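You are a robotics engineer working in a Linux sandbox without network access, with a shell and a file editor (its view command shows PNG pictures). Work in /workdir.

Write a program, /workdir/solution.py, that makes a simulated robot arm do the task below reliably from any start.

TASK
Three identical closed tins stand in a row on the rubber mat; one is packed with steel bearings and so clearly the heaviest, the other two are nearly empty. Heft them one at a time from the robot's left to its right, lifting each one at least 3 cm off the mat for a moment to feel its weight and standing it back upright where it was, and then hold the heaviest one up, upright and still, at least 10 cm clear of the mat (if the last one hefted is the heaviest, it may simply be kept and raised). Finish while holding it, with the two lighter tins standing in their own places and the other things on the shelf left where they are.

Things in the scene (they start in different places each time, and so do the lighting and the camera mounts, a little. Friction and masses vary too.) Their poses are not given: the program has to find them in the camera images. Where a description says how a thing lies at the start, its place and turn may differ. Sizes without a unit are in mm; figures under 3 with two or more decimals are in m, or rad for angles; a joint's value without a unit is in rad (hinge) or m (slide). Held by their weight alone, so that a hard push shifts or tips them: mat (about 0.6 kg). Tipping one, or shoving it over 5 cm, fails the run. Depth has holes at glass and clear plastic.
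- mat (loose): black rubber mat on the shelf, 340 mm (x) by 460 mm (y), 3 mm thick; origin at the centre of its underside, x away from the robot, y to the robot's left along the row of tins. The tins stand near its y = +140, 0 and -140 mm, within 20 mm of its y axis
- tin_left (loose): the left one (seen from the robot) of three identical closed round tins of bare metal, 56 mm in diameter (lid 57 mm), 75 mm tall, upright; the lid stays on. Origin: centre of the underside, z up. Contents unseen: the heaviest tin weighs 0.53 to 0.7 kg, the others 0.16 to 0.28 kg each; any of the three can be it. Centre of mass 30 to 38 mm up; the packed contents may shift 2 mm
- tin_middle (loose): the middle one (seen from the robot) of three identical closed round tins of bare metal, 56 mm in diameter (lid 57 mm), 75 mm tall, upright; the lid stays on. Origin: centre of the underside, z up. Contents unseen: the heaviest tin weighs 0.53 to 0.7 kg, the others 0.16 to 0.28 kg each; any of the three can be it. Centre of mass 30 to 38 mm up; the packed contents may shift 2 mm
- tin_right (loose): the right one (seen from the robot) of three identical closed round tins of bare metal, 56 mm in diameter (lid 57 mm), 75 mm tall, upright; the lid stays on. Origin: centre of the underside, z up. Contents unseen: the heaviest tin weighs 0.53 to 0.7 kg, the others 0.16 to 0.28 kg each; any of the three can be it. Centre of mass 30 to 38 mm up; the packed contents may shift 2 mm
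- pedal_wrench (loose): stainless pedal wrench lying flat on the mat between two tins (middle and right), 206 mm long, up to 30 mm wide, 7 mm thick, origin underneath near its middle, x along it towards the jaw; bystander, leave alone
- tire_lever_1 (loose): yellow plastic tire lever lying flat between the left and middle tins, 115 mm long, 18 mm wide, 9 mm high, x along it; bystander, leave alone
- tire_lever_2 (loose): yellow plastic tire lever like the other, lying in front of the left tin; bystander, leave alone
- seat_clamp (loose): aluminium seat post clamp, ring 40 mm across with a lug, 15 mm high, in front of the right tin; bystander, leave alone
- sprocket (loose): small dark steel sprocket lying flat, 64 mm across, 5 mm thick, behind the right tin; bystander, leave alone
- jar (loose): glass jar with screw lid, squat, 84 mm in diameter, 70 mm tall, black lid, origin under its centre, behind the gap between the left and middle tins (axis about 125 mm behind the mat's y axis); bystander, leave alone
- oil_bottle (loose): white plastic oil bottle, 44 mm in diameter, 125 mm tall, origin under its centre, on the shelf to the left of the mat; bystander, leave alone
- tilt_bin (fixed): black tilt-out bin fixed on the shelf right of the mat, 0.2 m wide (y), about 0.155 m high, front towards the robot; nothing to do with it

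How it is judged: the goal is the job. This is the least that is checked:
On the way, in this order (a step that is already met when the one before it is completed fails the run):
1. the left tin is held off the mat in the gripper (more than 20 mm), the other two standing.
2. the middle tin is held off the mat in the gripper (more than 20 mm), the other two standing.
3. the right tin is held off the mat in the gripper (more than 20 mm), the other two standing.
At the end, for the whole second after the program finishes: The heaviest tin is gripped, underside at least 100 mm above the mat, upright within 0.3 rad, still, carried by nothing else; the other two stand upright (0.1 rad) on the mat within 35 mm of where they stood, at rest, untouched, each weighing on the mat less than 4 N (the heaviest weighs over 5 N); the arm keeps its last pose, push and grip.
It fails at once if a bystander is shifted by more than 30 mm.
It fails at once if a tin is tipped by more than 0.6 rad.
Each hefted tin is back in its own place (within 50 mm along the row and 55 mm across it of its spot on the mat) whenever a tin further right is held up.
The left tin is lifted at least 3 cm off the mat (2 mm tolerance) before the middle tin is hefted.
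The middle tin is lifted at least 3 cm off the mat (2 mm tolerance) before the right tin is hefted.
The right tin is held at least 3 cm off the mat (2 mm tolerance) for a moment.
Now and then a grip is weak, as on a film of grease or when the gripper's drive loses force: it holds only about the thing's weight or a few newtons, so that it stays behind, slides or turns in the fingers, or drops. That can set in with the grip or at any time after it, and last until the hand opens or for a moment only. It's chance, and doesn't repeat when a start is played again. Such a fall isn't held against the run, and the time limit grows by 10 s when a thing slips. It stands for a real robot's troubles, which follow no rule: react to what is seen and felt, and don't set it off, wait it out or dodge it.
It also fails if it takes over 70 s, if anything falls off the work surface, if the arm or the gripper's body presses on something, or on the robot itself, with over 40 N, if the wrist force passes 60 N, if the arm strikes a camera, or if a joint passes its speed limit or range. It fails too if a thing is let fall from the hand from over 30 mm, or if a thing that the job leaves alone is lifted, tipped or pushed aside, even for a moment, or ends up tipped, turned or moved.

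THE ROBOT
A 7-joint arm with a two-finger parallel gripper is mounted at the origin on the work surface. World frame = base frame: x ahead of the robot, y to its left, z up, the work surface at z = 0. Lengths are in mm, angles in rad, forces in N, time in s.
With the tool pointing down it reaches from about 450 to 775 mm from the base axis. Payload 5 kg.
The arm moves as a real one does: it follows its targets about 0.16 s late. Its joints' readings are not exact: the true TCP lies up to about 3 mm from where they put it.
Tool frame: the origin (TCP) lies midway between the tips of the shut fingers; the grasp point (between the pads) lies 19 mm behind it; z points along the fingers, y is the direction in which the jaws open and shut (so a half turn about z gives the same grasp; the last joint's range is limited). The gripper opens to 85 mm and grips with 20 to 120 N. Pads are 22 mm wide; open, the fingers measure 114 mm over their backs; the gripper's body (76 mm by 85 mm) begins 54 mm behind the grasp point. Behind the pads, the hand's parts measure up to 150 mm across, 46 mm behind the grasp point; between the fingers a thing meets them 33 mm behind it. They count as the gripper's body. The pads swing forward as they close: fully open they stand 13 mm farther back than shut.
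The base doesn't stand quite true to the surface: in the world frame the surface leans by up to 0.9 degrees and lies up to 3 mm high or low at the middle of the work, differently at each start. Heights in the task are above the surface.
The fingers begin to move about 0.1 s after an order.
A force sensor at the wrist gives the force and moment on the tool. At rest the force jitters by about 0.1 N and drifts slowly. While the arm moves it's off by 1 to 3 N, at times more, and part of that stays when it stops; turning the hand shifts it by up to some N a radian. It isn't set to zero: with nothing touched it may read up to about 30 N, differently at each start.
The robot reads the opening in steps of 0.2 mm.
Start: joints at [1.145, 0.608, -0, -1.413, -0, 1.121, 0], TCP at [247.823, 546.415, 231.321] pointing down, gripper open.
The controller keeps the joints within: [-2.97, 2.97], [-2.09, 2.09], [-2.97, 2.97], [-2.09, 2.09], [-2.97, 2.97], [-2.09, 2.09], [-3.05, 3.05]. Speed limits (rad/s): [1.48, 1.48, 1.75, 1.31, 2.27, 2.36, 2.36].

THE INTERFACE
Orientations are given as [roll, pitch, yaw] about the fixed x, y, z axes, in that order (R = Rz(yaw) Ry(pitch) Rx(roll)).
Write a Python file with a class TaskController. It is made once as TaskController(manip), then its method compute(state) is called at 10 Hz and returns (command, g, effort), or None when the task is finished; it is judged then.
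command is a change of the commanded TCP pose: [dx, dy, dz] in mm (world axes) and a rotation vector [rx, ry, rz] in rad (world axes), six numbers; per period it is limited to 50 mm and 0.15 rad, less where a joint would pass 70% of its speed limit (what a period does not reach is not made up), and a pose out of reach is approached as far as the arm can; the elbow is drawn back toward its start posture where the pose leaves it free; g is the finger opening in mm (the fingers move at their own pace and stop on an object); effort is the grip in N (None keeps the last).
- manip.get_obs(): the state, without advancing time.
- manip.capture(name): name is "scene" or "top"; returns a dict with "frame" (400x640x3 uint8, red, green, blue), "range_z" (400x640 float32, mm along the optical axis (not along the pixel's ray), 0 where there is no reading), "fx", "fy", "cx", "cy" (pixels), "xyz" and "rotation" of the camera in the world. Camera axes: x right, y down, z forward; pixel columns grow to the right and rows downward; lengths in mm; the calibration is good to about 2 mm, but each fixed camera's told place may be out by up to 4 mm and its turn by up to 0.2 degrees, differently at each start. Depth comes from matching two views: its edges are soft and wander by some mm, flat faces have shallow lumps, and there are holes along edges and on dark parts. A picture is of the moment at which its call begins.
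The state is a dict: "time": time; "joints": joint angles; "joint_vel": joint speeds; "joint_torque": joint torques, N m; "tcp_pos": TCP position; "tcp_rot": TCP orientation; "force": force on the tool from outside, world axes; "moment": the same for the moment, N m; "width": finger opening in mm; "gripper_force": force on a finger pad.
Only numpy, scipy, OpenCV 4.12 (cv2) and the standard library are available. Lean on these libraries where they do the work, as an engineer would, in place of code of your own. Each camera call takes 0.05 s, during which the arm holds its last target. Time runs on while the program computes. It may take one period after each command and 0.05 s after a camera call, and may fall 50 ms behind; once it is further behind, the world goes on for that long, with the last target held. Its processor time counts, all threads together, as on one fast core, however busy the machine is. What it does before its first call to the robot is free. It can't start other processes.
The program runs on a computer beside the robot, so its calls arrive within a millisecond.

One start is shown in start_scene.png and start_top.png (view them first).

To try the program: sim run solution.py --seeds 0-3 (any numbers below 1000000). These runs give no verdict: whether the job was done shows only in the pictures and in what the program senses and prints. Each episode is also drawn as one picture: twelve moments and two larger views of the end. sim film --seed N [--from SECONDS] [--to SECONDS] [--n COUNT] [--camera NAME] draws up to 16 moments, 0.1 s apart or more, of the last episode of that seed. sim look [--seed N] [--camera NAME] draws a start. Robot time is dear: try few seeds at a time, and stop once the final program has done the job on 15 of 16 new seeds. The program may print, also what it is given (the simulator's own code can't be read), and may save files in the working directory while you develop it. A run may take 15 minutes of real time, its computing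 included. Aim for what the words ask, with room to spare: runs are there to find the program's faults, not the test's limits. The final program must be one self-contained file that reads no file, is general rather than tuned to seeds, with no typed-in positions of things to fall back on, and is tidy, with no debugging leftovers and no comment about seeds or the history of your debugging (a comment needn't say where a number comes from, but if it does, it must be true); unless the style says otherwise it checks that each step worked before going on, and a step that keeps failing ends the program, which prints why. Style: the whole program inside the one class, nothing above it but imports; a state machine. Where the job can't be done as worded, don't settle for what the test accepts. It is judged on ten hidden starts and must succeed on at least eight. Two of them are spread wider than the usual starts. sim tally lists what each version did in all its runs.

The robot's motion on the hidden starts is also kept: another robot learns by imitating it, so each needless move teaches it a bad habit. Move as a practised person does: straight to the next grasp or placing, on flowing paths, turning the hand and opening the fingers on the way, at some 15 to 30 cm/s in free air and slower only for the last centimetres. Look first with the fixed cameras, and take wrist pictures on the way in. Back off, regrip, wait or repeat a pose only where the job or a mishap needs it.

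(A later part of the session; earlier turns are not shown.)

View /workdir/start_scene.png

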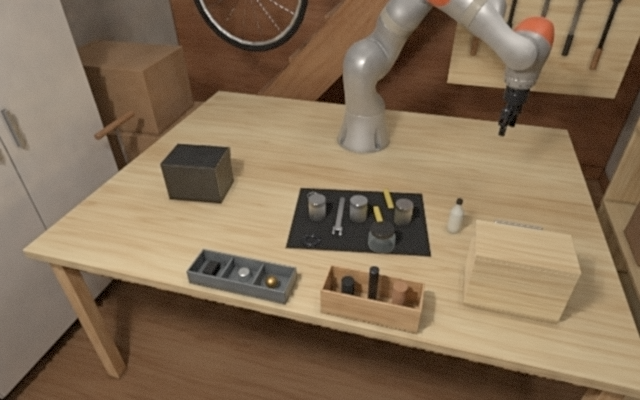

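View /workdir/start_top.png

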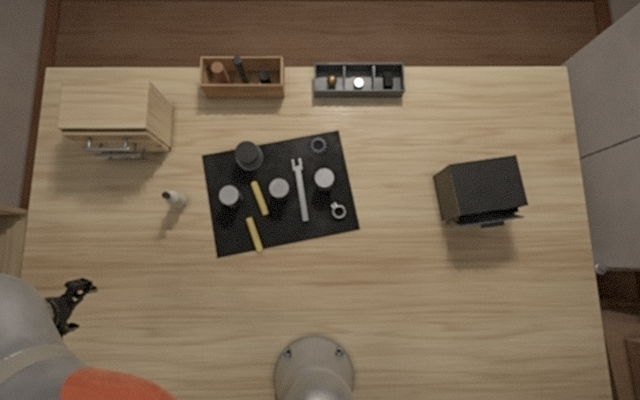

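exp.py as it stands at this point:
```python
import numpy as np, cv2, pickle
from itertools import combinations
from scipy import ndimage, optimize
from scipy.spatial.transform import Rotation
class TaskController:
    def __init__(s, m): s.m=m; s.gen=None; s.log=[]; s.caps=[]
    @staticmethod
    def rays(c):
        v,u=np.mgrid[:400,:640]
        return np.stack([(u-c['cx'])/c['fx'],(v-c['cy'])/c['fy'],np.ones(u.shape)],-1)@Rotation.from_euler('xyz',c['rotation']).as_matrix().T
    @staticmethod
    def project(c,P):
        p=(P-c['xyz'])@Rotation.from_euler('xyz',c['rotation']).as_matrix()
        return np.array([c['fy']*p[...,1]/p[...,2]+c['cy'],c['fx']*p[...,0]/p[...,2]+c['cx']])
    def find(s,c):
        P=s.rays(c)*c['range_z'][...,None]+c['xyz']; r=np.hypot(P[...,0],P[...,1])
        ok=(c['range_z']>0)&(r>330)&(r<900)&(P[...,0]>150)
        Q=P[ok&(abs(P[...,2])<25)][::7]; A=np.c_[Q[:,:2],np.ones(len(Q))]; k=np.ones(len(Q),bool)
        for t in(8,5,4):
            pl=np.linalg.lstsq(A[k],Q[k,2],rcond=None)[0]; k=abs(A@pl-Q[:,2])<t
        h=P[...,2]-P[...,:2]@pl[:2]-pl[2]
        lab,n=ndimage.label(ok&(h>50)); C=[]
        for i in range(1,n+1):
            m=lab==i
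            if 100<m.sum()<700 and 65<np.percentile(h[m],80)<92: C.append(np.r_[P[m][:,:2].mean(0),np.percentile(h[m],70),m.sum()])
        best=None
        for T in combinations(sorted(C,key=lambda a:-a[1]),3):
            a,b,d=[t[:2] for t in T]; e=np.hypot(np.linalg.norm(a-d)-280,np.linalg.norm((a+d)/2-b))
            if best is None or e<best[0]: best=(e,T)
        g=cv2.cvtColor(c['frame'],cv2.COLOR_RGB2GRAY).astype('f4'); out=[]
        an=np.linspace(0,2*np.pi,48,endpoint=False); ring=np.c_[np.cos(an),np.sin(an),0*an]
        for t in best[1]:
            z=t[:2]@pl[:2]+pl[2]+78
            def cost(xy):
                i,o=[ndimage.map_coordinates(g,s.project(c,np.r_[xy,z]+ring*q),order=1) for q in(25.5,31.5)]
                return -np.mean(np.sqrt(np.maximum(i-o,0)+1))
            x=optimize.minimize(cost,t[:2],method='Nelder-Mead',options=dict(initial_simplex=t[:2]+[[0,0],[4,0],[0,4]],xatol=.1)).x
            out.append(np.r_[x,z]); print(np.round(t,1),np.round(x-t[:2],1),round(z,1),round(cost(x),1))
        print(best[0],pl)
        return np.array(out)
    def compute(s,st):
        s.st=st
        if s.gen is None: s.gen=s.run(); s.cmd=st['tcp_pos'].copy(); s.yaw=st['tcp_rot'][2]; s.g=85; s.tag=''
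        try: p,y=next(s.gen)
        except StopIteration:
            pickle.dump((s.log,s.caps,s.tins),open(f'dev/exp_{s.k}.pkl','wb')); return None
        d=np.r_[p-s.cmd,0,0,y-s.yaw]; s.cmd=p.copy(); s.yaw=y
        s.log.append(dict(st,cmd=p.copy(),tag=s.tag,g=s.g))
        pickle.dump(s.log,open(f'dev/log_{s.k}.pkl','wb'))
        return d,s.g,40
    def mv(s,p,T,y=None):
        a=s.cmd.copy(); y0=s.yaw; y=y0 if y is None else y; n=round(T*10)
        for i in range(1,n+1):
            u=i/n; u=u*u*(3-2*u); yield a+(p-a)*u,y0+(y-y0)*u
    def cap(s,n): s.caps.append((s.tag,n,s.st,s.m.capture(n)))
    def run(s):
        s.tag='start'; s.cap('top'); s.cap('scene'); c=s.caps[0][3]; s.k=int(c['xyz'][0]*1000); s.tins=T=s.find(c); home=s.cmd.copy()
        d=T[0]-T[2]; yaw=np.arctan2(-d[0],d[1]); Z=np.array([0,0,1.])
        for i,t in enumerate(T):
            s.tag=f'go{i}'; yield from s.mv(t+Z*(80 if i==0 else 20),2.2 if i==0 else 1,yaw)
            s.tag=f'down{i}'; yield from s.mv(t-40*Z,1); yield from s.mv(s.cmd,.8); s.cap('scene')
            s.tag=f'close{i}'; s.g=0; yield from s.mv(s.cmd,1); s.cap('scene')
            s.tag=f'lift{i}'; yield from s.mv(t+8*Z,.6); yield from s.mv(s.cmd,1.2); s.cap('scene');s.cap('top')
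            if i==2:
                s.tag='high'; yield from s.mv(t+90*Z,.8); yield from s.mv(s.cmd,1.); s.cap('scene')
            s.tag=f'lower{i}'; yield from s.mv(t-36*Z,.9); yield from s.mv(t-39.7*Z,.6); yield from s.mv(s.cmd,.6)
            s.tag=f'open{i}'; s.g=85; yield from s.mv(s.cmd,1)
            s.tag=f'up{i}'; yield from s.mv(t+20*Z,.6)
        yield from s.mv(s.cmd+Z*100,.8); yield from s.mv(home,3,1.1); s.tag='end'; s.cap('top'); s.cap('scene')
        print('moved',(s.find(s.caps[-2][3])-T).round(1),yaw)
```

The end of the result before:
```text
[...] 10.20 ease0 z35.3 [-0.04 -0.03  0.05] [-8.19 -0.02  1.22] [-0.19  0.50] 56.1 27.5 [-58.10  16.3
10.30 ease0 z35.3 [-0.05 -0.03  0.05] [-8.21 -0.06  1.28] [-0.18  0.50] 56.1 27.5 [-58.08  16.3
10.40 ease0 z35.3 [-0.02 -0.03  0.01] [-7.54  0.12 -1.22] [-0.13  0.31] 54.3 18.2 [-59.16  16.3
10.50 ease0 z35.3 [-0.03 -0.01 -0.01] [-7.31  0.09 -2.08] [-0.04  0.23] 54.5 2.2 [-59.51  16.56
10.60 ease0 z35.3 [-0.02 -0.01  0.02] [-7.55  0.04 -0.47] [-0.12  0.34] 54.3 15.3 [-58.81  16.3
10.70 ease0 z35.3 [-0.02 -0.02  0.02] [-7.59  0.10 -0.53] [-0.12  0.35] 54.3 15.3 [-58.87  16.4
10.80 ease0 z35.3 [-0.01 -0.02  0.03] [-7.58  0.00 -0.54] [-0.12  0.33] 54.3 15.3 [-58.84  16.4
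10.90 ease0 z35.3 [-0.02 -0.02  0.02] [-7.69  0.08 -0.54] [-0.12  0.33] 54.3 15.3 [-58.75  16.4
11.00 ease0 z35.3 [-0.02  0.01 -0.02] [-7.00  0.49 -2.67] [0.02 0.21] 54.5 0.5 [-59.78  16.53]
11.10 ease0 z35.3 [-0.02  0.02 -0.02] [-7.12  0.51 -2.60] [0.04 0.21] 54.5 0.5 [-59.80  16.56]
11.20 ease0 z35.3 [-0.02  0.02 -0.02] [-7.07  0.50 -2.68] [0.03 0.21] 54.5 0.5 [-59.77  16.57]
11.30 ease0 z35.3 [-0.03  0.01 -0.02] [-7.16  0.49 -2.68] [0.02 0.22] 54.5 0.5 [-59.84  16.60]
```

```bash
cd /workdir; cat > dev/fit.py <<'E'
import pickle,glob,numpy as np,cv2,sys,time
from scipy import ndimage
from scipy.spatial.transform import Rotation
np.set_printoptions(precision=1,suppress=True,linewidth=200,floatmode='fixed')
def proj(c,P):
    p=(P-c['xyz'])@Rotation.from_euler('xyz',c['rotation']).as_matrix()
    return np.array([c['fy']*p[...,1]/p[...,2]+c['cy'],c['fx']*p[...,0]/p[...,2]+c['cx']]),p[...,2]
def grid(*a): return np.stack(np.meshgrid(*a,indexing='ij'),-1).reshape(-1,len(a))
def sight(c,lid,drop=40):
    d=c['xyz']-lid; az=np.arctan2(d[1],d[0])
    def pol(r,a,z):
        g=grid(r,az+np.asarray(a),z); return np.c_[g[:,0]*np.cos(g[:,1]),g[:,0]*np.sin(g[:,1]),g[:,2]]
    S=np.vstack([pol([5,11,17],np.linspace(-np.pi,np.pi,12,endpoint=False),[0]),pol([28],np.linspace(-.9,.9,7),np.linspace(-66,-8,8))])
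    F=np.vstack([pol([39],[-1.57,1.57],np.linspace(-75,-52,5)),pol([28],np.linspace(-.6,.6,5),[-86,-92])])
    M=np.vstack([S,F]); best=lid
    for G in (grid(np.arange(-12,13,4),np.arange(-12,13,4),np.arange(12,-drop,-4)),grid(*[np.arange(-4,5)]*3)):
        C=best+G; px,z=proj(c,C[:,None]+M); o=ndimage.map_coordinates(c['range_z'],px,order=0)
        e=o-z; e[:,len(S):]=np.minimum(e[:,len(S):]-15,0)
        k=np.where(o>0,e*e/(e*e+64),np.r_[np.full(len(S),.6),np.zeros(len(F))]).mean(1)
        best=C[k.argmin()]
    return best-lid,k.min()
for f in sorted(glob.glob('dev/exp_*')):
    log,caps,tins=pickle.load(open(f,'rb')); print(f)
    for tag,n,st,c in caps:
        if n!='scene': continue
        if tag in('start','end'):
            r=[sight(c,t,20) for t in tins]; print(tag,*[f'{a} {b:.2f}' for a,b in r],np.mean([a for a,b in r],0))
            if tag=='start': bias=np.mean([a for a,b in r],0)
        elif tag[:4]!='down':
            t=time.time(); a,b=sight(c,st['tcp_pos']+[0,0,40]+bias); print('  ',tag,a,round(b,2),round(time.time()-t,3))
E
python3 dev/fit.py
```

```bash
cd /workdir; sim film --seed 5 --from 20.2 --to 21.3 --n 9 --camera scene
```

```text
dev/exp_317376.pkl
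start [-5.0  0.0 -8.0] 0.31 [ -6.0   2.0 -14.0] 0.37 [ -6.0  -1.0 -14.0] 0.31 [ -5.7   0.3 -12.0]
   close0 [0.0 1.0 6.0] 0.26 0.006
   lift0 [-2.0  3.0 -2.0] 0.22 0.006
   close1 [ 1.0 -3.0  1.0] 0.31 0.006
   lift1 [ 1.0 -3.0  2.0] 0.25 0.006
   close2 [-1.0 -1.0  4.0] 0.33 0.006
   lift2 [-4.0 -6.0  1.0] 0.24 0.006
   high [0.0 4.0 1.0] 0.33 0.006
end [-2.0  0.0 -6.0] 0.28 [-11.0  -4.0 -11.0] 0.35 [ -5.0  -1.0 -12.0] 0.31 [-6.0 -1.7 -9.7]
dev/exp_318596.pkl
start [-2.0  4.0 -5.0] 0.25 [0.0 0.0 1.0] 0.36 [-9.0  4.0 -3.0] 0.40 [-3.7  2.7 -2.3]
   close0 [ 4.0  8.0 -5.0] 0.31 0.006
   lift0 [ 5.0  7.0 -2.0] 0.21 0.006
   close1 [4.0 4.0 2.0] 0.33 0.006
   lift1 [ 5.0  8.0 -1.0] 0.24 0.006
   close2 [0.0 6.0 1.0] 0.39 0.006
   lift2 [ 3.0  8.0 -5.0] 0.35 0.006
   high [ 6.0 10.0 -6.0] 0.29 0.006
end [-3.0  6.0 -8.0] 0.28 [-3.0  5.0  1.0] 0.35 [-4.0  4.0 -8.0] 0.37 [-3.3  5.0 -5.0]
dev/exp_326733.pkl
start [ -2.0  -6.0 -13.0] 0.29 [  0.0  -9.0 -16.0] 0.29 [ -3.0  -4.0 -14.0] 0.33 [ -1.7  -6.3 -14.3]
   close0 [-1.0 10.0  3.0] 0.21 0.004
   lift0 [-1.0 13.0  0.0] 0.26 0.004
   close1 [-4.0  7.0  0.0] 0.31 0.004
   lift1 [1.0 7.0 2.0] 0.21 0.004
   close2 [-2.0 13.0  2.0] 0.36 0.004
   lift2 [ 1.0 10.0  1.0] 0.22 0.004
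   high [-2.0 12.0  1.0] 0.21 0.004
end [-1.0  0.0 -9.0] 0.24 [ -4.0   2.0 -15.0] 0.31 [ -6.0   2.0 -11.0] 0.33 [ -3.7   1.3 -11.7]
dev/exp_327376.pkl
start [-4.0 -2.0  6.0] 0.34 [-2.0 -5.0 10.0] 0.35 [-5.0  4.0  8.0] 0.30 [-3.7 -1.0  8.0]
   close0 [-3.0  6.0  3.0] 0.35 0.004
   lift0 [ 1.0  3.0 -1.0] 0.16 0.004
   close1 [4.0 7.0 4.0] 0.34 0.004
   lift1 [-3.0  6.0  1.0] 0.31 0.004
   close2 [0.0 7.0 2.0] 0.34 0.004
   lift2 [-2.0  5.0 11.0] 0.37 0.004
   high [ 2.0  6.0 -3.0] 0.35 0.004
end [-6.0  0.0  8.0] 0.34 [-1.0  1.0 10.0] 0.35 [-3.0  3.0 10.0] 0.26 [-3.3  1.3  9.3]
```

```text
picture: /workdir/pics/part_0_5.png
```

```bash
cd /workdir; python3 - <<'E'
s=open('dev/fit.py').read()
s=s.replace("    M=np.vstack([S,F]); best=lid\n","""    M=np.vstack([S,F]); best=lid
    curves=[pol([28.5],np.linspace(-np.pi,np.pi,32),[0]),pol([28],np.linspace(-1.5,1.5,16),[-75])]+[pol([28],[a],np.linspace(-72,-30,7)) for a in(-np.pi/2,np.pi/2)]
    T=np.hstack([np.gradient(proj(c,lid+q)[0],axis=1) for q in curves]); N=(np.array([T[1],-T[0]])/np.hypot(*T))[:,None]; E=np.vstack(curves)
    im=np.sqrt(cv2.GaussianBlur(c['frame'].astype('f4'),(0,0),.6))
""")
s=s.replace("        best=C[k","""        px=proj(c,C[:,None]+E)[0]
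        a,b=[cv2.remap(im,*(px+q*N)[::-1].astype('f4'),cv2.INTER_LINEAR) for q in(-.8,.8)]
        g=np.linalg.norm(a-b,axis=2); kd=k; k=k-W*(g/(g+1)).mean(1)
        best=C[k""").replace("k.min()","kd[k.argmin()]").replace("def grid","W=float(sys.argv[1])\ndef grid").replace("13,4)","13,3)").replace("-drop,-4","-drop,-3").replace("arange(-4,5)","arange(-3,3.1,.75)")
open('dev/fit2.py','w').write(s)
E
python3 dev/fit2.py 2.5
```

View /workdir/pics/part_0_5.png

```text
dev/exp_317376.pkl
start [-4.5  0.8 -9.0] 0.30 [ -6.8   0.8 -10.5] 0.42 [ -9.8  -0.8 -12.0] 0.35 [ -7.0   0.2 -10.5]
   close0 [3.8 1.5 5.2] 0.25 0.017
   lift0 [ 0.0  0.8 -3.0] 0.22 0.016
   close1 [-2.2  0.8 -1.5] 0.32 0.016
   lift1 [ 2.2 -1.5  0.8] 0.26 0.016
   close2 [ 0.0 -1.5  3.8] 0.33 0.016
   lift2 [-0.8 -2.2 -0.8] 0.26 0.016
   high [ 2.2 -3.0 -1.5] 0.33 0.016
end [-3.8  0.8 -3.0] 0.31 [-10.5  -3.0 -10.5] 0.33 [-9.0 -1.5 -9.8] 0.36 [-7.8 -1.2 -7.8]
dev/exp_318596.pkl
start [-1.5  4.5 -4.5] 0.26 [-1.5  5.2 -0.8] 0.38 [-9.8  3.8 -5.2] 0.40 [-4.2  4.5 -3.5]
   close0 [ 1.5  2.2 -3.0] 0.33 0.016
   lift0 [ 6.0  4.5 -0.8] 0.21 0.016
   close1 [3.0 5.2 3.0] 0.36 0.016
   lift1 [5.2 6.0 0.0] 0.24 0.016
   close2 [ 0.0  4.5 12.8] 0.46 0.016
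   lift2 [ 2.2 -0.8 -4.5] 0.34 0.016
   high [ 2.2  3.8 -2.2] 0.33 0.016
end [-4.5  6.0 -6.0] 0.31 [-2.2  6.0 -0.8] 0.37 [-6.0  4.5 -8.2] 0.39 [-4.2  5.5 -5.0]
dev/exp_326733.pkl
start [ -2.2  -4.5 -12.8] 0.31 [ -0.8  -6.8 -15.0] 0.32 [ -3.0  -6.8 -14.2] 0.33 [ -2.0  -6.0 -14.0]
   close0 [0.0 8.2 1.5] 0.22 0.013
   lift0 [-2.2 10.5 -0.8] 0.26 0.013
   close1 [-3.0  7.5  0.0] 0.31 0.013
   lift1 [0.8 7.5 1.5] 0.21 0.013
   close2 [-3.0  9.0  0.0] 0.36 0.012
   lift2 [0.8 9.0 0.0] 0.22 0.012
   high [-1.5  6.0  0.8] 0.21 0.013
end [-1.5  3.8 -9.0] 0.26 [ -4.5   3.0 -14.2] 0.30 [ -5.2   2.2 -10.5] 0.32 [ -3.8   3.0 -11.2]
dev/exp_327376.pkl
start [-6.0  1.5  6.0] 0.37 [-2.2  2.2  9.0] 0.40 [-5.2  3.8  7.5] 0.29 [-4.5  2.5  7.5]
   close0 [-2.2  0.0  0.8] 0.37 0.013
   lift0 [1.5 0.8 0.8] 0.19 0.013
   close1 [4.5 3.0 3.8] 0.34 0.013
   lift1 [-1.5  1.5  6.8] 0.37 0.013
   close2 [ 0.8  6.0 10.5] 0.4 0.013
   lift2 [-0.8  3.0  0.0] 0.36 0.013
   high [ 4.5  3.0 -3.8] 0.37 0.013
end [-4.5  3.8  7.5] 0.34 [-0.8  6.0  9.8] 0.38 [-2.2  6.0  9.8] 0.27 [-2.5  5.2  9.0]
```

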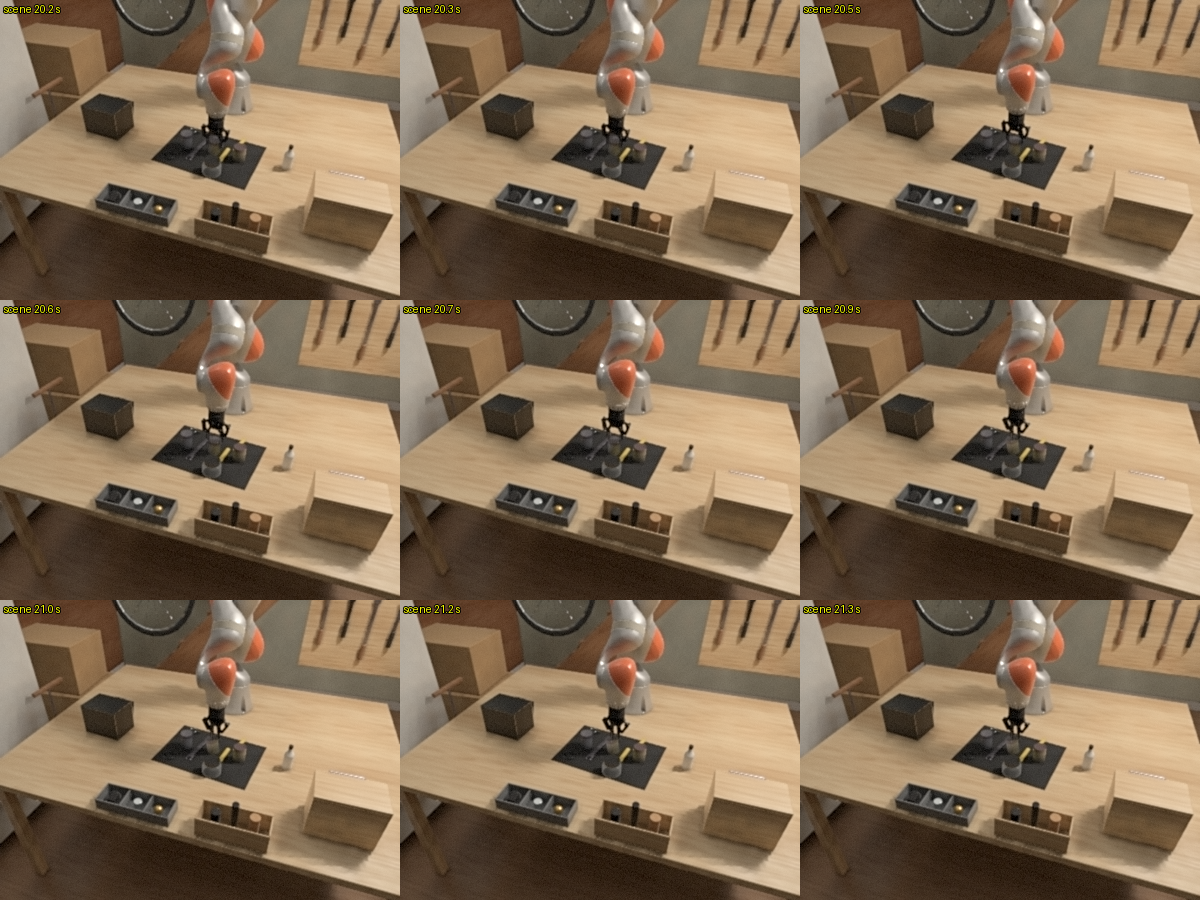

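```bash
cd /workdir; cat > solution.py <<'E'
from collections import deque
from itertools import combinations

import cv2
import numpy as np
from scipy import ndimage, optimize
from scipy.interpolate import BPoly
from scipy.spatial.transform import Rotation, Slerp


class TaskController:
    """Hefts three tins from left to right, then holds up the heaviest.

    Each heft:  approach -> grip -> lift -> weigh -> lower -> release
    The finish: approach -> grip -> lift -> hold (weigh -> lift -> hold if in hand)
    A tin that slides is lowered and gripped anew. One that is lost leads to
    recover and, if it no longer stands under the hand, to relocate.

    Units are mm, rad, N and s. A tin's position is the centre of its lid.
    """

    NAMES = ("left", "middle", "right")
    UP = np.array([0.0, 0.0, 1.0])
    PERIOD = 0.1

    TIN_RADIUS = 28.0
    LID_RADIUS = 28.5
    TIN_HEIGHT = 75.0
    TIN_SPACING = 140.0
    MAT_THICKNESS = 3.0
    MIN_WEIGHT = 0.8        # half the lightest tin
    MIN_WEIGHT_GAP = 1.0    # between the heaviest tin and the next

    OPEN = 85.0
    SHUT = 52.0             # full grip, yet no snapping shut on a tin that slides out
    EFFORT = 35.0
    EASED_GRIP = 11.0       # holds a tin, but lets it slide if it meets the mat early
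    GRIP_STIFFNESS = 28.0   # pad force per mm of opening
    GRIP_DEPTH = 38.0       # TCP below the lid

    HEFT_HEIGHT = 48.0
    SHOW_HEIGHT = 130.0
    MAX_SAG = 11.0          # how far a lifted tin may have slid down in the fingers
    PLACE_TOLERANCE = 15.0

    FREE_SPEED = 290.0
    LOWER_SPEED = 90.0
    TURN_SPEED = 1.0
    ACCELERATION = 800.0
    REACH = (440.0, 765.0)  # outside of this the hand leans
    WRIST_TO_TCP = 300.0
    BUMP_FORCE = 15.0
    MAX_TRIES = 4

    def __init__(self, manip):
        self.manip = manip
        self.state = "survey"
        self.ticks = 0              # periods spent in this state
        self.rest = 0               # periods since the last step of the path
        self.failures = 0           # in the work on the present tin
        self.obs = None
        self.position = None        # commanded TCP pose
        self.rotation = None
        self.path = deque()
        self.opening = self.OPEN

        self.start = None           # a TCP position at which the top view is free
        self.plane = None           # work surface: z = plane . (x, y, 1)
        self.homes = None           # where the tins stood at first
        self.tins = None            # where they stand now
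        self.others = None          # other things as tall as a tin
        self.row_yaw = None
        self.scene_offset = np.zeros(3)

        self.index = 0
        self.showing = False
        self.weights = [None] * 3
        self.samples = []
        self.free_force = None      # wrist force before an approach
        self.empty_force = None     # vertical wrist force without and with the tin
        self.loaded_force = None

    def compute(self, state):
        self.obs = state
        if self.position is None:
            self._adopt_measured_pose()
        getattr(self, "_state_" + self.state)()
        if self.state == "finished":
            return None
        self.ticks += 1
        return self._next_step(), self.opening, self.EFFORT

    # ------------------------------------------------------------------ states

    def _state_survey(self):
        if not self._find_row():
            self._retry("no row of three tins is in view")
            return
        self.start = self.position.copy()
        scene = self.manip.capture("scene")
        offsets = [self._sight_tin(scene, tin, 21, 21)[0] for tin in self.tins]
        self.scene_offset = np.mean(offsets, axis=0)
        self._begin_approach()

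    def _state_approach(self):
        error = np.linalg.norm(self.obs["tcp_pos"] - self.position)
        if np.linalg.norm(self.obs["force"] - self.free_force) > self.BUMP_FORCE:
            self._begin_recover("the hand bumped into something")
        elif not self.path and error < 1.5:
            self._begin_grip()
        elif self.rest > 8:
            self._adopt_measured_pose()
            self._begin_recover("the hand did not reach the tin")

    def _state_grip(self):
        if self.ticks == 1:     # the fingers have not begun to move yet
            self.empty_force = (self.empty_force + self.obs["force"][2]) / 2
        elif self._grip_is_firm() and self.obs["width"] < 2 * self.LID_RADIUS + 3:
            self._begin_lift()
        elif self.ticks > 10:
            self._begin_recover("no firm grip")

    def _state_lift(self):
        if self._check_grip() and self.rest >= 3:
            self._enter("hold" if self.showing else "weigh")

    def _state_weigh(self):
        if not self._check_grip():
            return
        self.samples.append(self.obs["force"][2])
        if len(self.samples) < 3:
            return
        self.loaded_force = np.mean(self.samples)
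        weight = self.empty_force - self.loaded_force
        sag = self._measure_sag(self.manip.capture("scene"))
        lifted = weight > self.MIN_WEIGHT if sag is None else sag < self.MAX_SAG
        if not lifted:
            self._begin_regrip("it slid in the fingers")
            return
        self.weights[self.index] = weight
        print(f"{self.NAMES[self.index]} tin: weighs {weight:.1f} N")
        if None in self.weights or np.argmax(self.weights) != self.index:
            self._begin_lower()
        elif self._choose_tin():
            self._begin_lift()

    def _state_lower(self):
        load = self.empty_force - self.obs["force"][2]
        if self._grip_is_lost():
            self._begin_recover("it dropped on the way down")
        elif load < -3.0 or (self.rest >= 3 and load < self.MIN_WEIGHT):
            self.path = deque([(self.obs["tcp_pos"].copy(), self.rotation)])
            self.opening = self.OPEN
            self._enter("release")
        elif self.position[2] < self.homes[self.index][2] - self.GRIP_DEPTH - 3:
            self._begin_recover("the mat was not felt")
        elif self.rest >= 4:
            self.path.append((self.position - 0.7 * self.UP, self.rotation))
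        elif self.ticks % 2 == 0:
            excess = self.obs["gripper_force"] - self.EASED_GRIP
            self.opening += 0.7 * excess / self.GRIP_STIFFNESS

    def _state_release(self):
        if self.obs["width"] < 2 * self.LID_RADIUS + 6:
            if self.ticks > 20:
                self._finish("Stopped: the fingers do not open.")
            return
        released = self.index
        self.tins[released][:2] = self.position[:2]
        if self.loaded_force is not None and self.weights[released] is not None:
            empty = (self.empty_force + self.obs["force"][2]) / 2
            self.weights[released] = empty - self.loaded_force
        if self._is_home(released) and not self._choose_tin():
            return
        if self.index == released:
            self._begin_grip()
        else:
            self._begin_approach()

    def _state_hold(self):
        """Looks twice, to be sure that the tin is up and is not sliding."""
        if not self._check_grip() or self.ticks not in (1, 4):
            return
        scene = self.manip.capture("scene")
        sag = self._measure_sag(scene) or 0.0
        self.samples.append(max(sag, 0.0))
        load = self.empty_force - self.obs["force"][2]
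        if sag > min(self.MAX_SAG, self.samples[0] + 4) or load < self.weights[self.index] / 2:
            self._begin_regrip("it slid in the fingers")
        elif len(self.samples) == 2:
            missing = [self.NAMES[i] for i, tin in enumerate(self.tins)
                       if i != self.index and not self._sight_tin(scene, tin, 3, 3)[1]]
            note = f" Not seen standing in place: {', '.join(missing)}." if missing else ""
            self._finish(f"Holding the heaviest tin, the {self.NAMES[self.index]} one.{note}")

    def _state_recover(self):
        if self.rest < 4:
            return
        tin = self.tins[self.index]
        shift, seen = self._sight_tin(self.manip.capture("scene"), tin, 0, 0)
        if seen and np.linalg.norm(shift[:2]) < 7:
            self._resume()
        else:
            bearing = min(self._bearing(tin) + 0.8, self._bearing(self.start))
            turn = Rotation.from_euler("z", bearing - self._bearing(self.start))
            aside = turn.apply(self.start)
            self._plan(self._curve(self.position, [*self.position[:2], aside[2] + 40], aside))
            self._enter("relocate")

    def _state_relocate(self):
        if self.rest < 1:
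            return
        top = self.manip.capture("top")
        known = np.array([*np.delete(self.tins, self.index, axis=0), *self.others])
        lids = [lid for lid in self._find_lids(top)
                if np.linalg.norm(known - lid, axis=1).min() > self.TIN_RADIUS
                and np.linalg.norm(lid - self.homes[self.index]) < self.TIN_SPACING]
        if len(lids) == 1:
            self.tins[self.index] = self._refine_lid(top, lids[0])
            self._resume()
        else:
            self._retry("it is not seen standing upright")

    # ------------------------------------------------------------- transitions

    def _enter(self, state):
        self.state = state
        self.ticks = 0
        self.samples = []

    def _finish(self, message):
        print(message)
        self._enter("finished")

    def _retry(self, reason):
        """Counts a failure; ends the program and returns False if it keeps happening."""
        self.failures += 1
        if self.tins is not None:
            reason = f"{self.NAMES[self.index]} tin: {reason}"
        if self.failures >= self.MAX_TRIES:
            self._finish(f"Stopped after {self.failures} failures: {reason}.")
            return False
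        print(reason)
        return True

    def _choose_tin(self):
        """Turns to the next tin to heft, or else the heaviest; False if there is none."""
        showing = None not in self.weights
        if showing and np.diff(sorted(self.weights))[-1] < self.MIN_WEIGHT_GAP:
            self._finish("Stopped: no tin is clearly the heaviest.")
            return False
        index = int(np.argmax(self.weights)) if showing else self.weights.index(None)
        if (index, showing) != (self.index, self.showing):
            self.index, self.showing, self.failures = index, showing, 0
        return True

    def _resume(self):
        """Goes on after a mishap; a tin that is out of its place is taken up again."""
        if not self._is_home(self.index) or self._choose_tin():
            self._begin_approach()

    def _begin_approach(self):
        """One arch: straight up past the lids, across, and straight down round the tin."""
        lid, here = self.tins[self.index], self.position
        apex = max(here[2], lid[2] + 45)
        if np.linalg.norm((lid - here)[:2]) < 2:
            arch = []
        else:
            arch = self._curve([*here[:2], max(here[2], lid[2] - 5)],
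                               [*here[:2], apex], [*lid[:2], apex], lid + 5 * self.UP)
        self._plan([*arch, lid - self.GRIP_DEPTH * self.UP], self._grip_rotation(lid))
        self.free_force = self.obs["force"].copy()
        self._enter("approach")

    def _begin_grip(self):
        self.empty_force = self.obs["force"][2]
        self.loaded_force = None
        self.opening = self.SHUT
        self._enter("grip")

    def _begin_lift(self):
        height = self.SHOW_HEIGHT if self.showing else self.HEFT_HEIGHT
        self._plan([self.tins[self.index] + (height - self.GRIP_DEPTH) * self.UP])
        self._enter("lift")

    def _begin_lower(self):
        goal = self.homes[self.index] - self.GRIP_DEPTH * self.UP
        above = [*goal[:2], self.position[2]]
        self._plan(self._curve(self.position, above, above, goal), speed=self.LOWER_SPEED)
        excess = max(self.obs["gripper_force"] - self.EASED_GRIP, 0.0)
        self.opening = self.obs["width"] + 0.4 * excess / self.GRIP_STIFFNESS
        self._enter("lower")

    def _begin_regrip(self, reason):
        if self._retry(reason):
            self.loaded_force = None
            self._begin_lower()

    def _begin_recover(self, reason):
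        """Opens the hand, breaks off any descent and rises clear of the lid."""
        if not self._retry(reason):
            return
        self.opening = self.OPEN
        brake = self.obs["tcp_pos"].copy()
        brake[2] = max(self.position[2], brake[2] + 5)
        clear = [*brake[:2], max(brake[2], self.tins[self.index][2] + 15)]
        self._plan([clear], origin=brake)
        self.path.appendleft((brake, self.rotation))
        self._enter("recover")

    # ------------------------------------------------------------------ checks

    def _grip_is_firm(self):
        return self.obs["gripper_force"] > 0.6 * self.EFFORT

    def _grip_is_lost(self):
        return self.obs["gripper_force"] < 0.5 or self.obs["width"] < self.SHUT + 0.5

    def _check_grip(self):
        """True if the lifted tin is held firmly; otherwise starts the remedy."""
        if self._grip_is_lost():
            self._begin_recover("it slipped out of the fingers")
        elif not self._grip_is_firm():
            self._begin_regrip("the grip went weak")
        else:
            return True
        return False

    def _is_home(self, index):
        return np.linalg.norm(self.tins[index] - self.homes[index]) < self.PLACE_TOLERANCE

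    def _measure_sag(self, scene):
        """How far the held tin has slid down in the fingers; None if it is not seen."""
        lid = self.obs["tcp_pos"] + self.GRIP_DEPTH * self.UP
        shift, seen = self._sight_tin(scene, lid, self.HEFT_HEIGHT, 3)
        return -shift[2] if seen else None

    # ------------------------------------------------------------------ motion

    def _adopt_measured_pose(self):
        self.position = np.array(self.obs["tcp_pos"], float)
        self.rotation = Rotation.from_euler("xyz", self.obs["tcp_rot"])

    def _next_step(self):
        if not self.path:
            self.rest += 1
            return np.zeros(6)
        position, rotation = self.path.popleft()
        step = np.r_[position - self.position, (rotation * self.rotation.inv()).as_rotvec()]
        self.position, self.rotation, self.rest = position, rotation, 0
        return step

    def _plan(self, points, rotation=None, speed=FREE_SPEED, origin=None):
        """Times a path through the points, starting and ending smoothly."""
        rotation = self.rotation if rotation is None else rotation
        points = np.vstack([self.position if origin is None else origin, points])
        along = np.r_[0, np.cumsum(np.linalg.norm(np.diff(points, axis=0), axis=1) + 1e-6)]
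        length = along[-1]
        angle = (rotation * self.rotation.inv()).magnitude()
        duration = max(1.5 * length / speed, 1.5 * angle / self.TURN_SPEED,
                       np.sqrt(6 * length / self.ACCELERATION))
        count = int(np.ceil(duration / self.PERIOD - 0.05)) or 1
        while True:
            phase = np.linspace(0, 1, count + 1)
            share = phase ** 2 * (3 - 2 * phase)
            steps = np.column_stack([np.interp(share * length, along, axis) for axis in points.T])
            # A stretched elbow allows only slow motion to and from the base.
            radius = np.hypot(steps[:, 0], steps[:, 1])
            limit = np.interp(radius[1:], [600, 775], [230, 105]) * self.PERIOD
            if np.all(np.abs(np.diff(radius)) <= limit):
                break
            count += 1
        slerp = Slerp([0, 1], Rotation.concatenate([self.rotation, rotation]))
        self.path = deque(zip(steps[1:], slerp(np.minimum(share[1:] / 0.85, 1))))
        self.rest = 0

    def _grip_rotation(self, lid):
        """Hand down and jaws along the row, unless a neighbour or the reach forbids it."""
        near = np.array([*np.delete(self.tins, self.index, axis=0), *self.others])[:, :2] - lid[:2]

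        def room(yaw):
            finger = 50 * np.array([-np.sin(yaw), np.cos(yaw)])
            return min(55, np.linalg.norm(np.vstack([near - finger, near + finger]), axis=1).min())

        yaw = max(self.row_yaw + np.array([0, 0.3, -0.3, 0.6, -0.6, 0.9, -0.9]), key=room)
        radius = np.hypot(lid[0], lid[1])
        lean = (np.clip(radius, *self.REACH) - radius) / self.WRIST_TO_TCP
        return Rotation.from_euler("xyz", [np.pi, lean, yaw])

    @staticmethod
    def _curve(*controls):
        """Points on the Bezier curve with these control points."""
        return BPoly(np.array(controls, float)[:, None], [0, 1])(np.linspace(0, 1, 60))

    @staticmethod
    def _bearing(point):
        return np.arctan2(point[1], point[0])

    # ------------------------------------------------------------------ vision

    def _find_row(self):
        """Finds the three lids that best make an evenly spaced row; False if none do."""
        top = self.manip.capture("top")
        self.plane = self._fit_surface(top)
        lids = sorted(self._find_lids(top), key=lambda lid: -lid[1])

        def misfit(triple):
            left, middle, right = (lids[i] for i in triple)
            return np.hypot(np.linalg.norm(left - right) - 2 * self.TIN_SPACING,
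                            np.linalg.norm((left + right) / 2 - middle))

        row = min(combinations(range(len(lids)), 3), key=misfit, default=None)
        if row is None or misfit(row) > 65:
            return False
        self.homes = np.array([self._refine_lid(top, lids[i]) for i in row])
        self.tins = self.homes.copy()
        self.others = [lid for i, lid in enumerate(lids) if i not in row]
        self.row_yaw = self._bearing(self.homes[0] - self.homes[2]) - np.pi / 2
        return True

    def _fit_surface(self, top):
        points, valid = self._work_points(top)
        points = points[valid & (np.abs(points[..., 2]) < 25)][::7]
        basis = np.c_[points[:, :2], np.ones(len(points))]
        fit = optimize.least_squares(lambda plane: basis @ plane - points[:, 2], np.zeros(3),
                                     loss="cauchy", f_scale=3.0, x_scale=[0.01, 0.01, 5])
        return fit.x

    def _find_lids(self, top):
        """Rough centres of the patches in the depth image that could be a tin's lid."""
        points, valid = self._work_points(top)
        height = points[..., 2] - points[..., :2] @ self.plane[:2] - self.plane[2]
        lid_height = self.MAT_THICKNESS + self.TIN_HEIGHT
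        labels, count = ndimage.label(valid & (height > 0.65 * lid_height))
        lids = []
        for label in range(1, count + 1):
            patch = labels == label
            area = np.sum(top["range_z"][patch] ** 2) / (top["fx"] * top["fy"])
            if (0.35 < area / (np.pi * self.LID_RADIUS ** 2) < 2.5
                    and abs(np.percentile(height[patch], 80) - lid_height) < 11):
                centre = points[patch][:, :2].mean(axis=0)
                lids.append(np.r_[centre, self.plane @ np.r_[centre, 1] + lid_height])
        return lids

    def _refine_lid(self, top, lid):
        """Centres a circle on the lid's rim, which is bright against the mat."""
        grey = cv2.cvtColor(top["frame"], cv2.COLOR_RGB2GRAY).astype(np.float32)
        angles = np.linspace(0, 2 * np.pi, 48, endpoint=False)
        rings = np.array([self._polar([self.LID_RADIUS + side], angles, [0]) for side in (-3, 3)])

        def cost(centre):
            pixels, _ = self._project(top, np.r_[centre, lid[2]] + rings)
            inside, outside = ndimage.map_coordinates(grey, [pixels[..., 1], pixels[..., 0]], order=1)
            return -np.mean(np.sqrt(np.maximum(inside - outside, 0) + 1))

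        options = {"initial_simplex": lid[:2] + [[0, 0], [4, 0], [0, 4]], "xatol": 0.1}
        centre = optimize.minimize(cost, lid[:2], method="Nelder-Mead", options=options).x
        return np.r_[centre, lid[2]] if np.linalg.norm(centre - lid[:2]) < 12 else lid

    def _sight_tin(self, scene, lid, below, above):
        """Fits an upright tin near `lid` to the scene camera's depth and outlines.

        Returns its shift from there and whether the depth bears the fit out.
        """
        lid = lid + self.scene_offset
        front = self._bearing(scene["xyz"] - lid)
        sides = front + np.array([-np.pi / 2, np.pi / 2])
        radius, foot = self.TIN_RADIUS, -self.TIN_HEIGHT

        def fan(half_angle, count):
            return front + np.linspace(-half_angle, half_angle, count)

        surface = np.vstack([self._polar([5, 11, 17], fan(2.9, 12), [0]),
                             self._polar([radius], fan(0.9, 7), np.linspace(foot + 9, -8, 8))])
        air = np.vstack([self._polar([radius + 11], sides, np.linspace(foot, foot + 23, 5)),
                         self._polar([radius], fan(0.6, 5), [foot - 11, foot - 17])])
        outlines = [self._polar([self.LID_RADIUS], fan(np.pi, 32), [0]),
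                    self._polar([radius], fan(1.5, 16), [foot]),
                    *(self._polar([radius], [side], np.linspace(foot + 3, -30, 7)) for side in sides)]
        tangents = np.vstack([np.gradient(self._project(scene, lid + line)[0], axis=0) for line in outlines])
        normals = np.c_[tangents[:, 1], -tangents[:, 0]] / np.linalg.norm(tangents, axis=1, keepdims=True)
        image = np.sqrt(cv2.GaussianBlur(scene["frame"].astype(np.float32), (0, 0), 0.6))

        across, fine = np.arange(-12, 13, 3), np.linspace(-3, 3, 9)
        best = lid
        for shifts in (self._grid(across, across, np.arange(-below, above + 1, 3)),
                       self._grid(fine, fine, fine)):
            trials = (best + shifts)[:, None]
            pixels, expected = self._project(scene, trials + np.vstack([surface, air]))
            depth = cv2.remap(scene["range_z"], pixels, None, cv2.INTER_NEAREST)
            is_air = np.arange(depth.shape[1]) >= len(surface)
            error = np.where(is_air, np.minimum(depth - expected - 15, 0), depth - expected)
            misfit = np.where(depth > 0, error ** 2 / (error ** 2 + 64), 0.6 * ~is_air).mean(axis=1)

            pixels, _ = self._project(scene, trials + np.vstack(outlines))
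            inner, outer = (cv2.remap(image, pixels + side * normals, None, cv2.INTER_LINEAR)
                            for side in (-0.8, 0.8))
            contrast = np.linalg.norm(inner - outer, axis=2)
            winner = np.argmin(misfit - 2.5 * (contrast / (contrast + 1)).mean(axis=1))
            best = trials[winner, 0]
        return best - lid, misfit[winner] < 0.55

    @staticmethod
    def _work_points(view):
        """The world point of each pixel, and a mask of those ahead of the arm and near it."""
        depth = view["range_z"]
        rows, cols = np.indices(depth.shape)
        local = np.dstack([(cols - view["cx"]) / view["fx"] * depth,
                           (rows - view["cy"]) / view["fy"] * depth, depth])
        points = local @ Rotation.from_euler("xyz", view["rotation"]).as_matrix().T + view["xyz"]
        radius = np.hypot(points[..., 0], points[..., 1])
        return points, (depth > 0) & (points[..., 0] > 150) & (radius > 280) & (radius < 920)

    @staticmethod
    def _project(view, points):
        """Pixels (column, row) and depths of world points."""
        local = (points - view["xyz"]) @ Rotation.from_euler("xyz", view["rotation"]).as_matrix()
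        pixels = local[..., :2] / local[..., 2:] * [view["fx"], view["fy"]] + [view["cx"], view["cy"]]
        return pixels.astype(np.float32), local[..., 2]

    @classmethod
    def _polar(cls, radii, angles, heights):
        radius, angle, height = cls._grid(radii, angles, heights).T
        return np.c_[radius * np.cos(angle), radius * np.sin(angle), height]

    @staticmethod
    def _grid(*axes):
        return np.stack(np.meshgrid(*axes, indexing="ij"), axis=-1).reshape(-1, len(axes))
E
cat > dev/wrap.txt <<'E'

import pickle
Base=TaskController
class TaskController(Base):
    def __init__(s,m): super().__init__(m); s.log=[]; s.ev=[]; s.done=set()
    def _sight_tin(s,*a):
        r=super()._sight_tin(*a)
        if s.state!='survey': s.ev.append(f"{s.state}{s.index}{np.round(r[0]).astype(int)}{'' if r[1] else 'UNSEEN'}")
        return r
    def inject(s,out): return out
    def compute(s,st):
        out=super().compute(st)
        if out is not None: out=s.inject(out)
        s.log.append(dict(st,cmd=s.position.copy(),tag=s.state+str(s.index),g=s.opening))
        name=f"dev/r_{int(s.homes[0][0])}_{int(s.homes[0][1])}.pkl"
        if len(s.log)==1: print(name,'r',np.hypot(*s.homes[:,:2].T).round(),'yaw',round(s.row_yaw,2))
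        pickle.dump(s.log,open(name,'wb'))
        if out is None: print(*s.ev)
        return out
E
cat solution.py dev/wrap.txt > logged.py; sim run logged.py --seeds 0-3
```

```text
seed 0: ran (16.9 s, 0.05 s of it while the program computed)
  peaks (forces smoothed over 0.04 s; joint_speed as a share of its limit): {'wrist_N': 20.27, 'joint_speed': 0.37}
  printed:
    dev/r_547_217.pkl r [589. 507. 468.] yaw -0.29
    left tin: weighs 1.8 N
    middle tin: weighs 1.5 N
    right tin: weighs 5.9 N
    Holding the heaviest tin, the right one.
    weigh0[ 2  2 -2] weigh1[1 2 1] weigh2[1 3 1] hold2[ 8  4 -2] hold2[ 4  7 -2] hold2[-2  3 -2] hold2[4 4 4]
seed 1: ran (20.91 s, 0.06 s of it while the program computed)
  peaks (forces smoothed over 0.04 s; joint_speed as a share of its limit): {'wrist_N': 15.21, 'joint_speed': 0.29}
  printed:
    dev/r_584_283.pkl r [650. 646. 657.] yaw 0.27
    left tin: weighs 5.8 N
    middle tin: weighs 2.7 N
    right tin: weighs 2.1 N
    Holding the heaviest tin, the left one.
    weigh0[-1  9  1] weigh1[2 8 3] weigh2[-2  8  0] hold0[-2  8  0] hold0[-2  8  1] hold0[-2  8 -2] hold0[-2  8  1]
seed 2: ran (17.2 s, 0.05 s of it while the program computed)
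  peaks (forces smoothed over 0.04 s; joint_speed as a share of its limit): {'wrist_N': 15.72, 'joint_speed': 0.37}
  printed:
    dev/r_472_102.pkl r [484. 430. 433.] yaw -0.26
    left tin: weighs 1.8 N
    middle tin: weighs 2.3 N
    right tin: weighs 5.7 N
    Holding the heaviest tin, the right one.
    weigh0[ 2  3 -4] weigh1[6 6 5] weigh2[ 4  6 -1] hold2[ 3  2 -5] hold2[ 2  4 -8] hold2[1 2 0] hold2[2 2 1]
seed 3: ran (16.6 s, 0.05 s of it while the program computed)
  peaks (forces smoothed over 0.04 s; joint_speed as a share of its limit): {'wrist_N': 18.94, 'joint_speed': 0.39}
  printed:
    dev/r_420_189.pkl r [461. 449. 452.] yaw 0.08
    left tin: weighs 2.1 N
    middle tin: weighs 1.8 N
    right tin: weighs 5.5 N
    Holding the heaviest tin, the right one.
    weigh0[-6  1 -5] weigh1[-2  0 -2] weigh2[ 0 -2 -3] hold2[ 3 -3 -2] hold2[-2 -4 -4] hold2[2 0 2] hold2[-4 -2  2]
seed 0 drawn, picture: /workdir/pics/film_27_0.png
seed 1 drawn, picture: /workdir/pics/film_27_1.png
seed 2 drawn, picture: /workdir/pics/film_27_2.png
seed 3 drawn, picture: /workdir/pics/film_27_3.png
4 run
```

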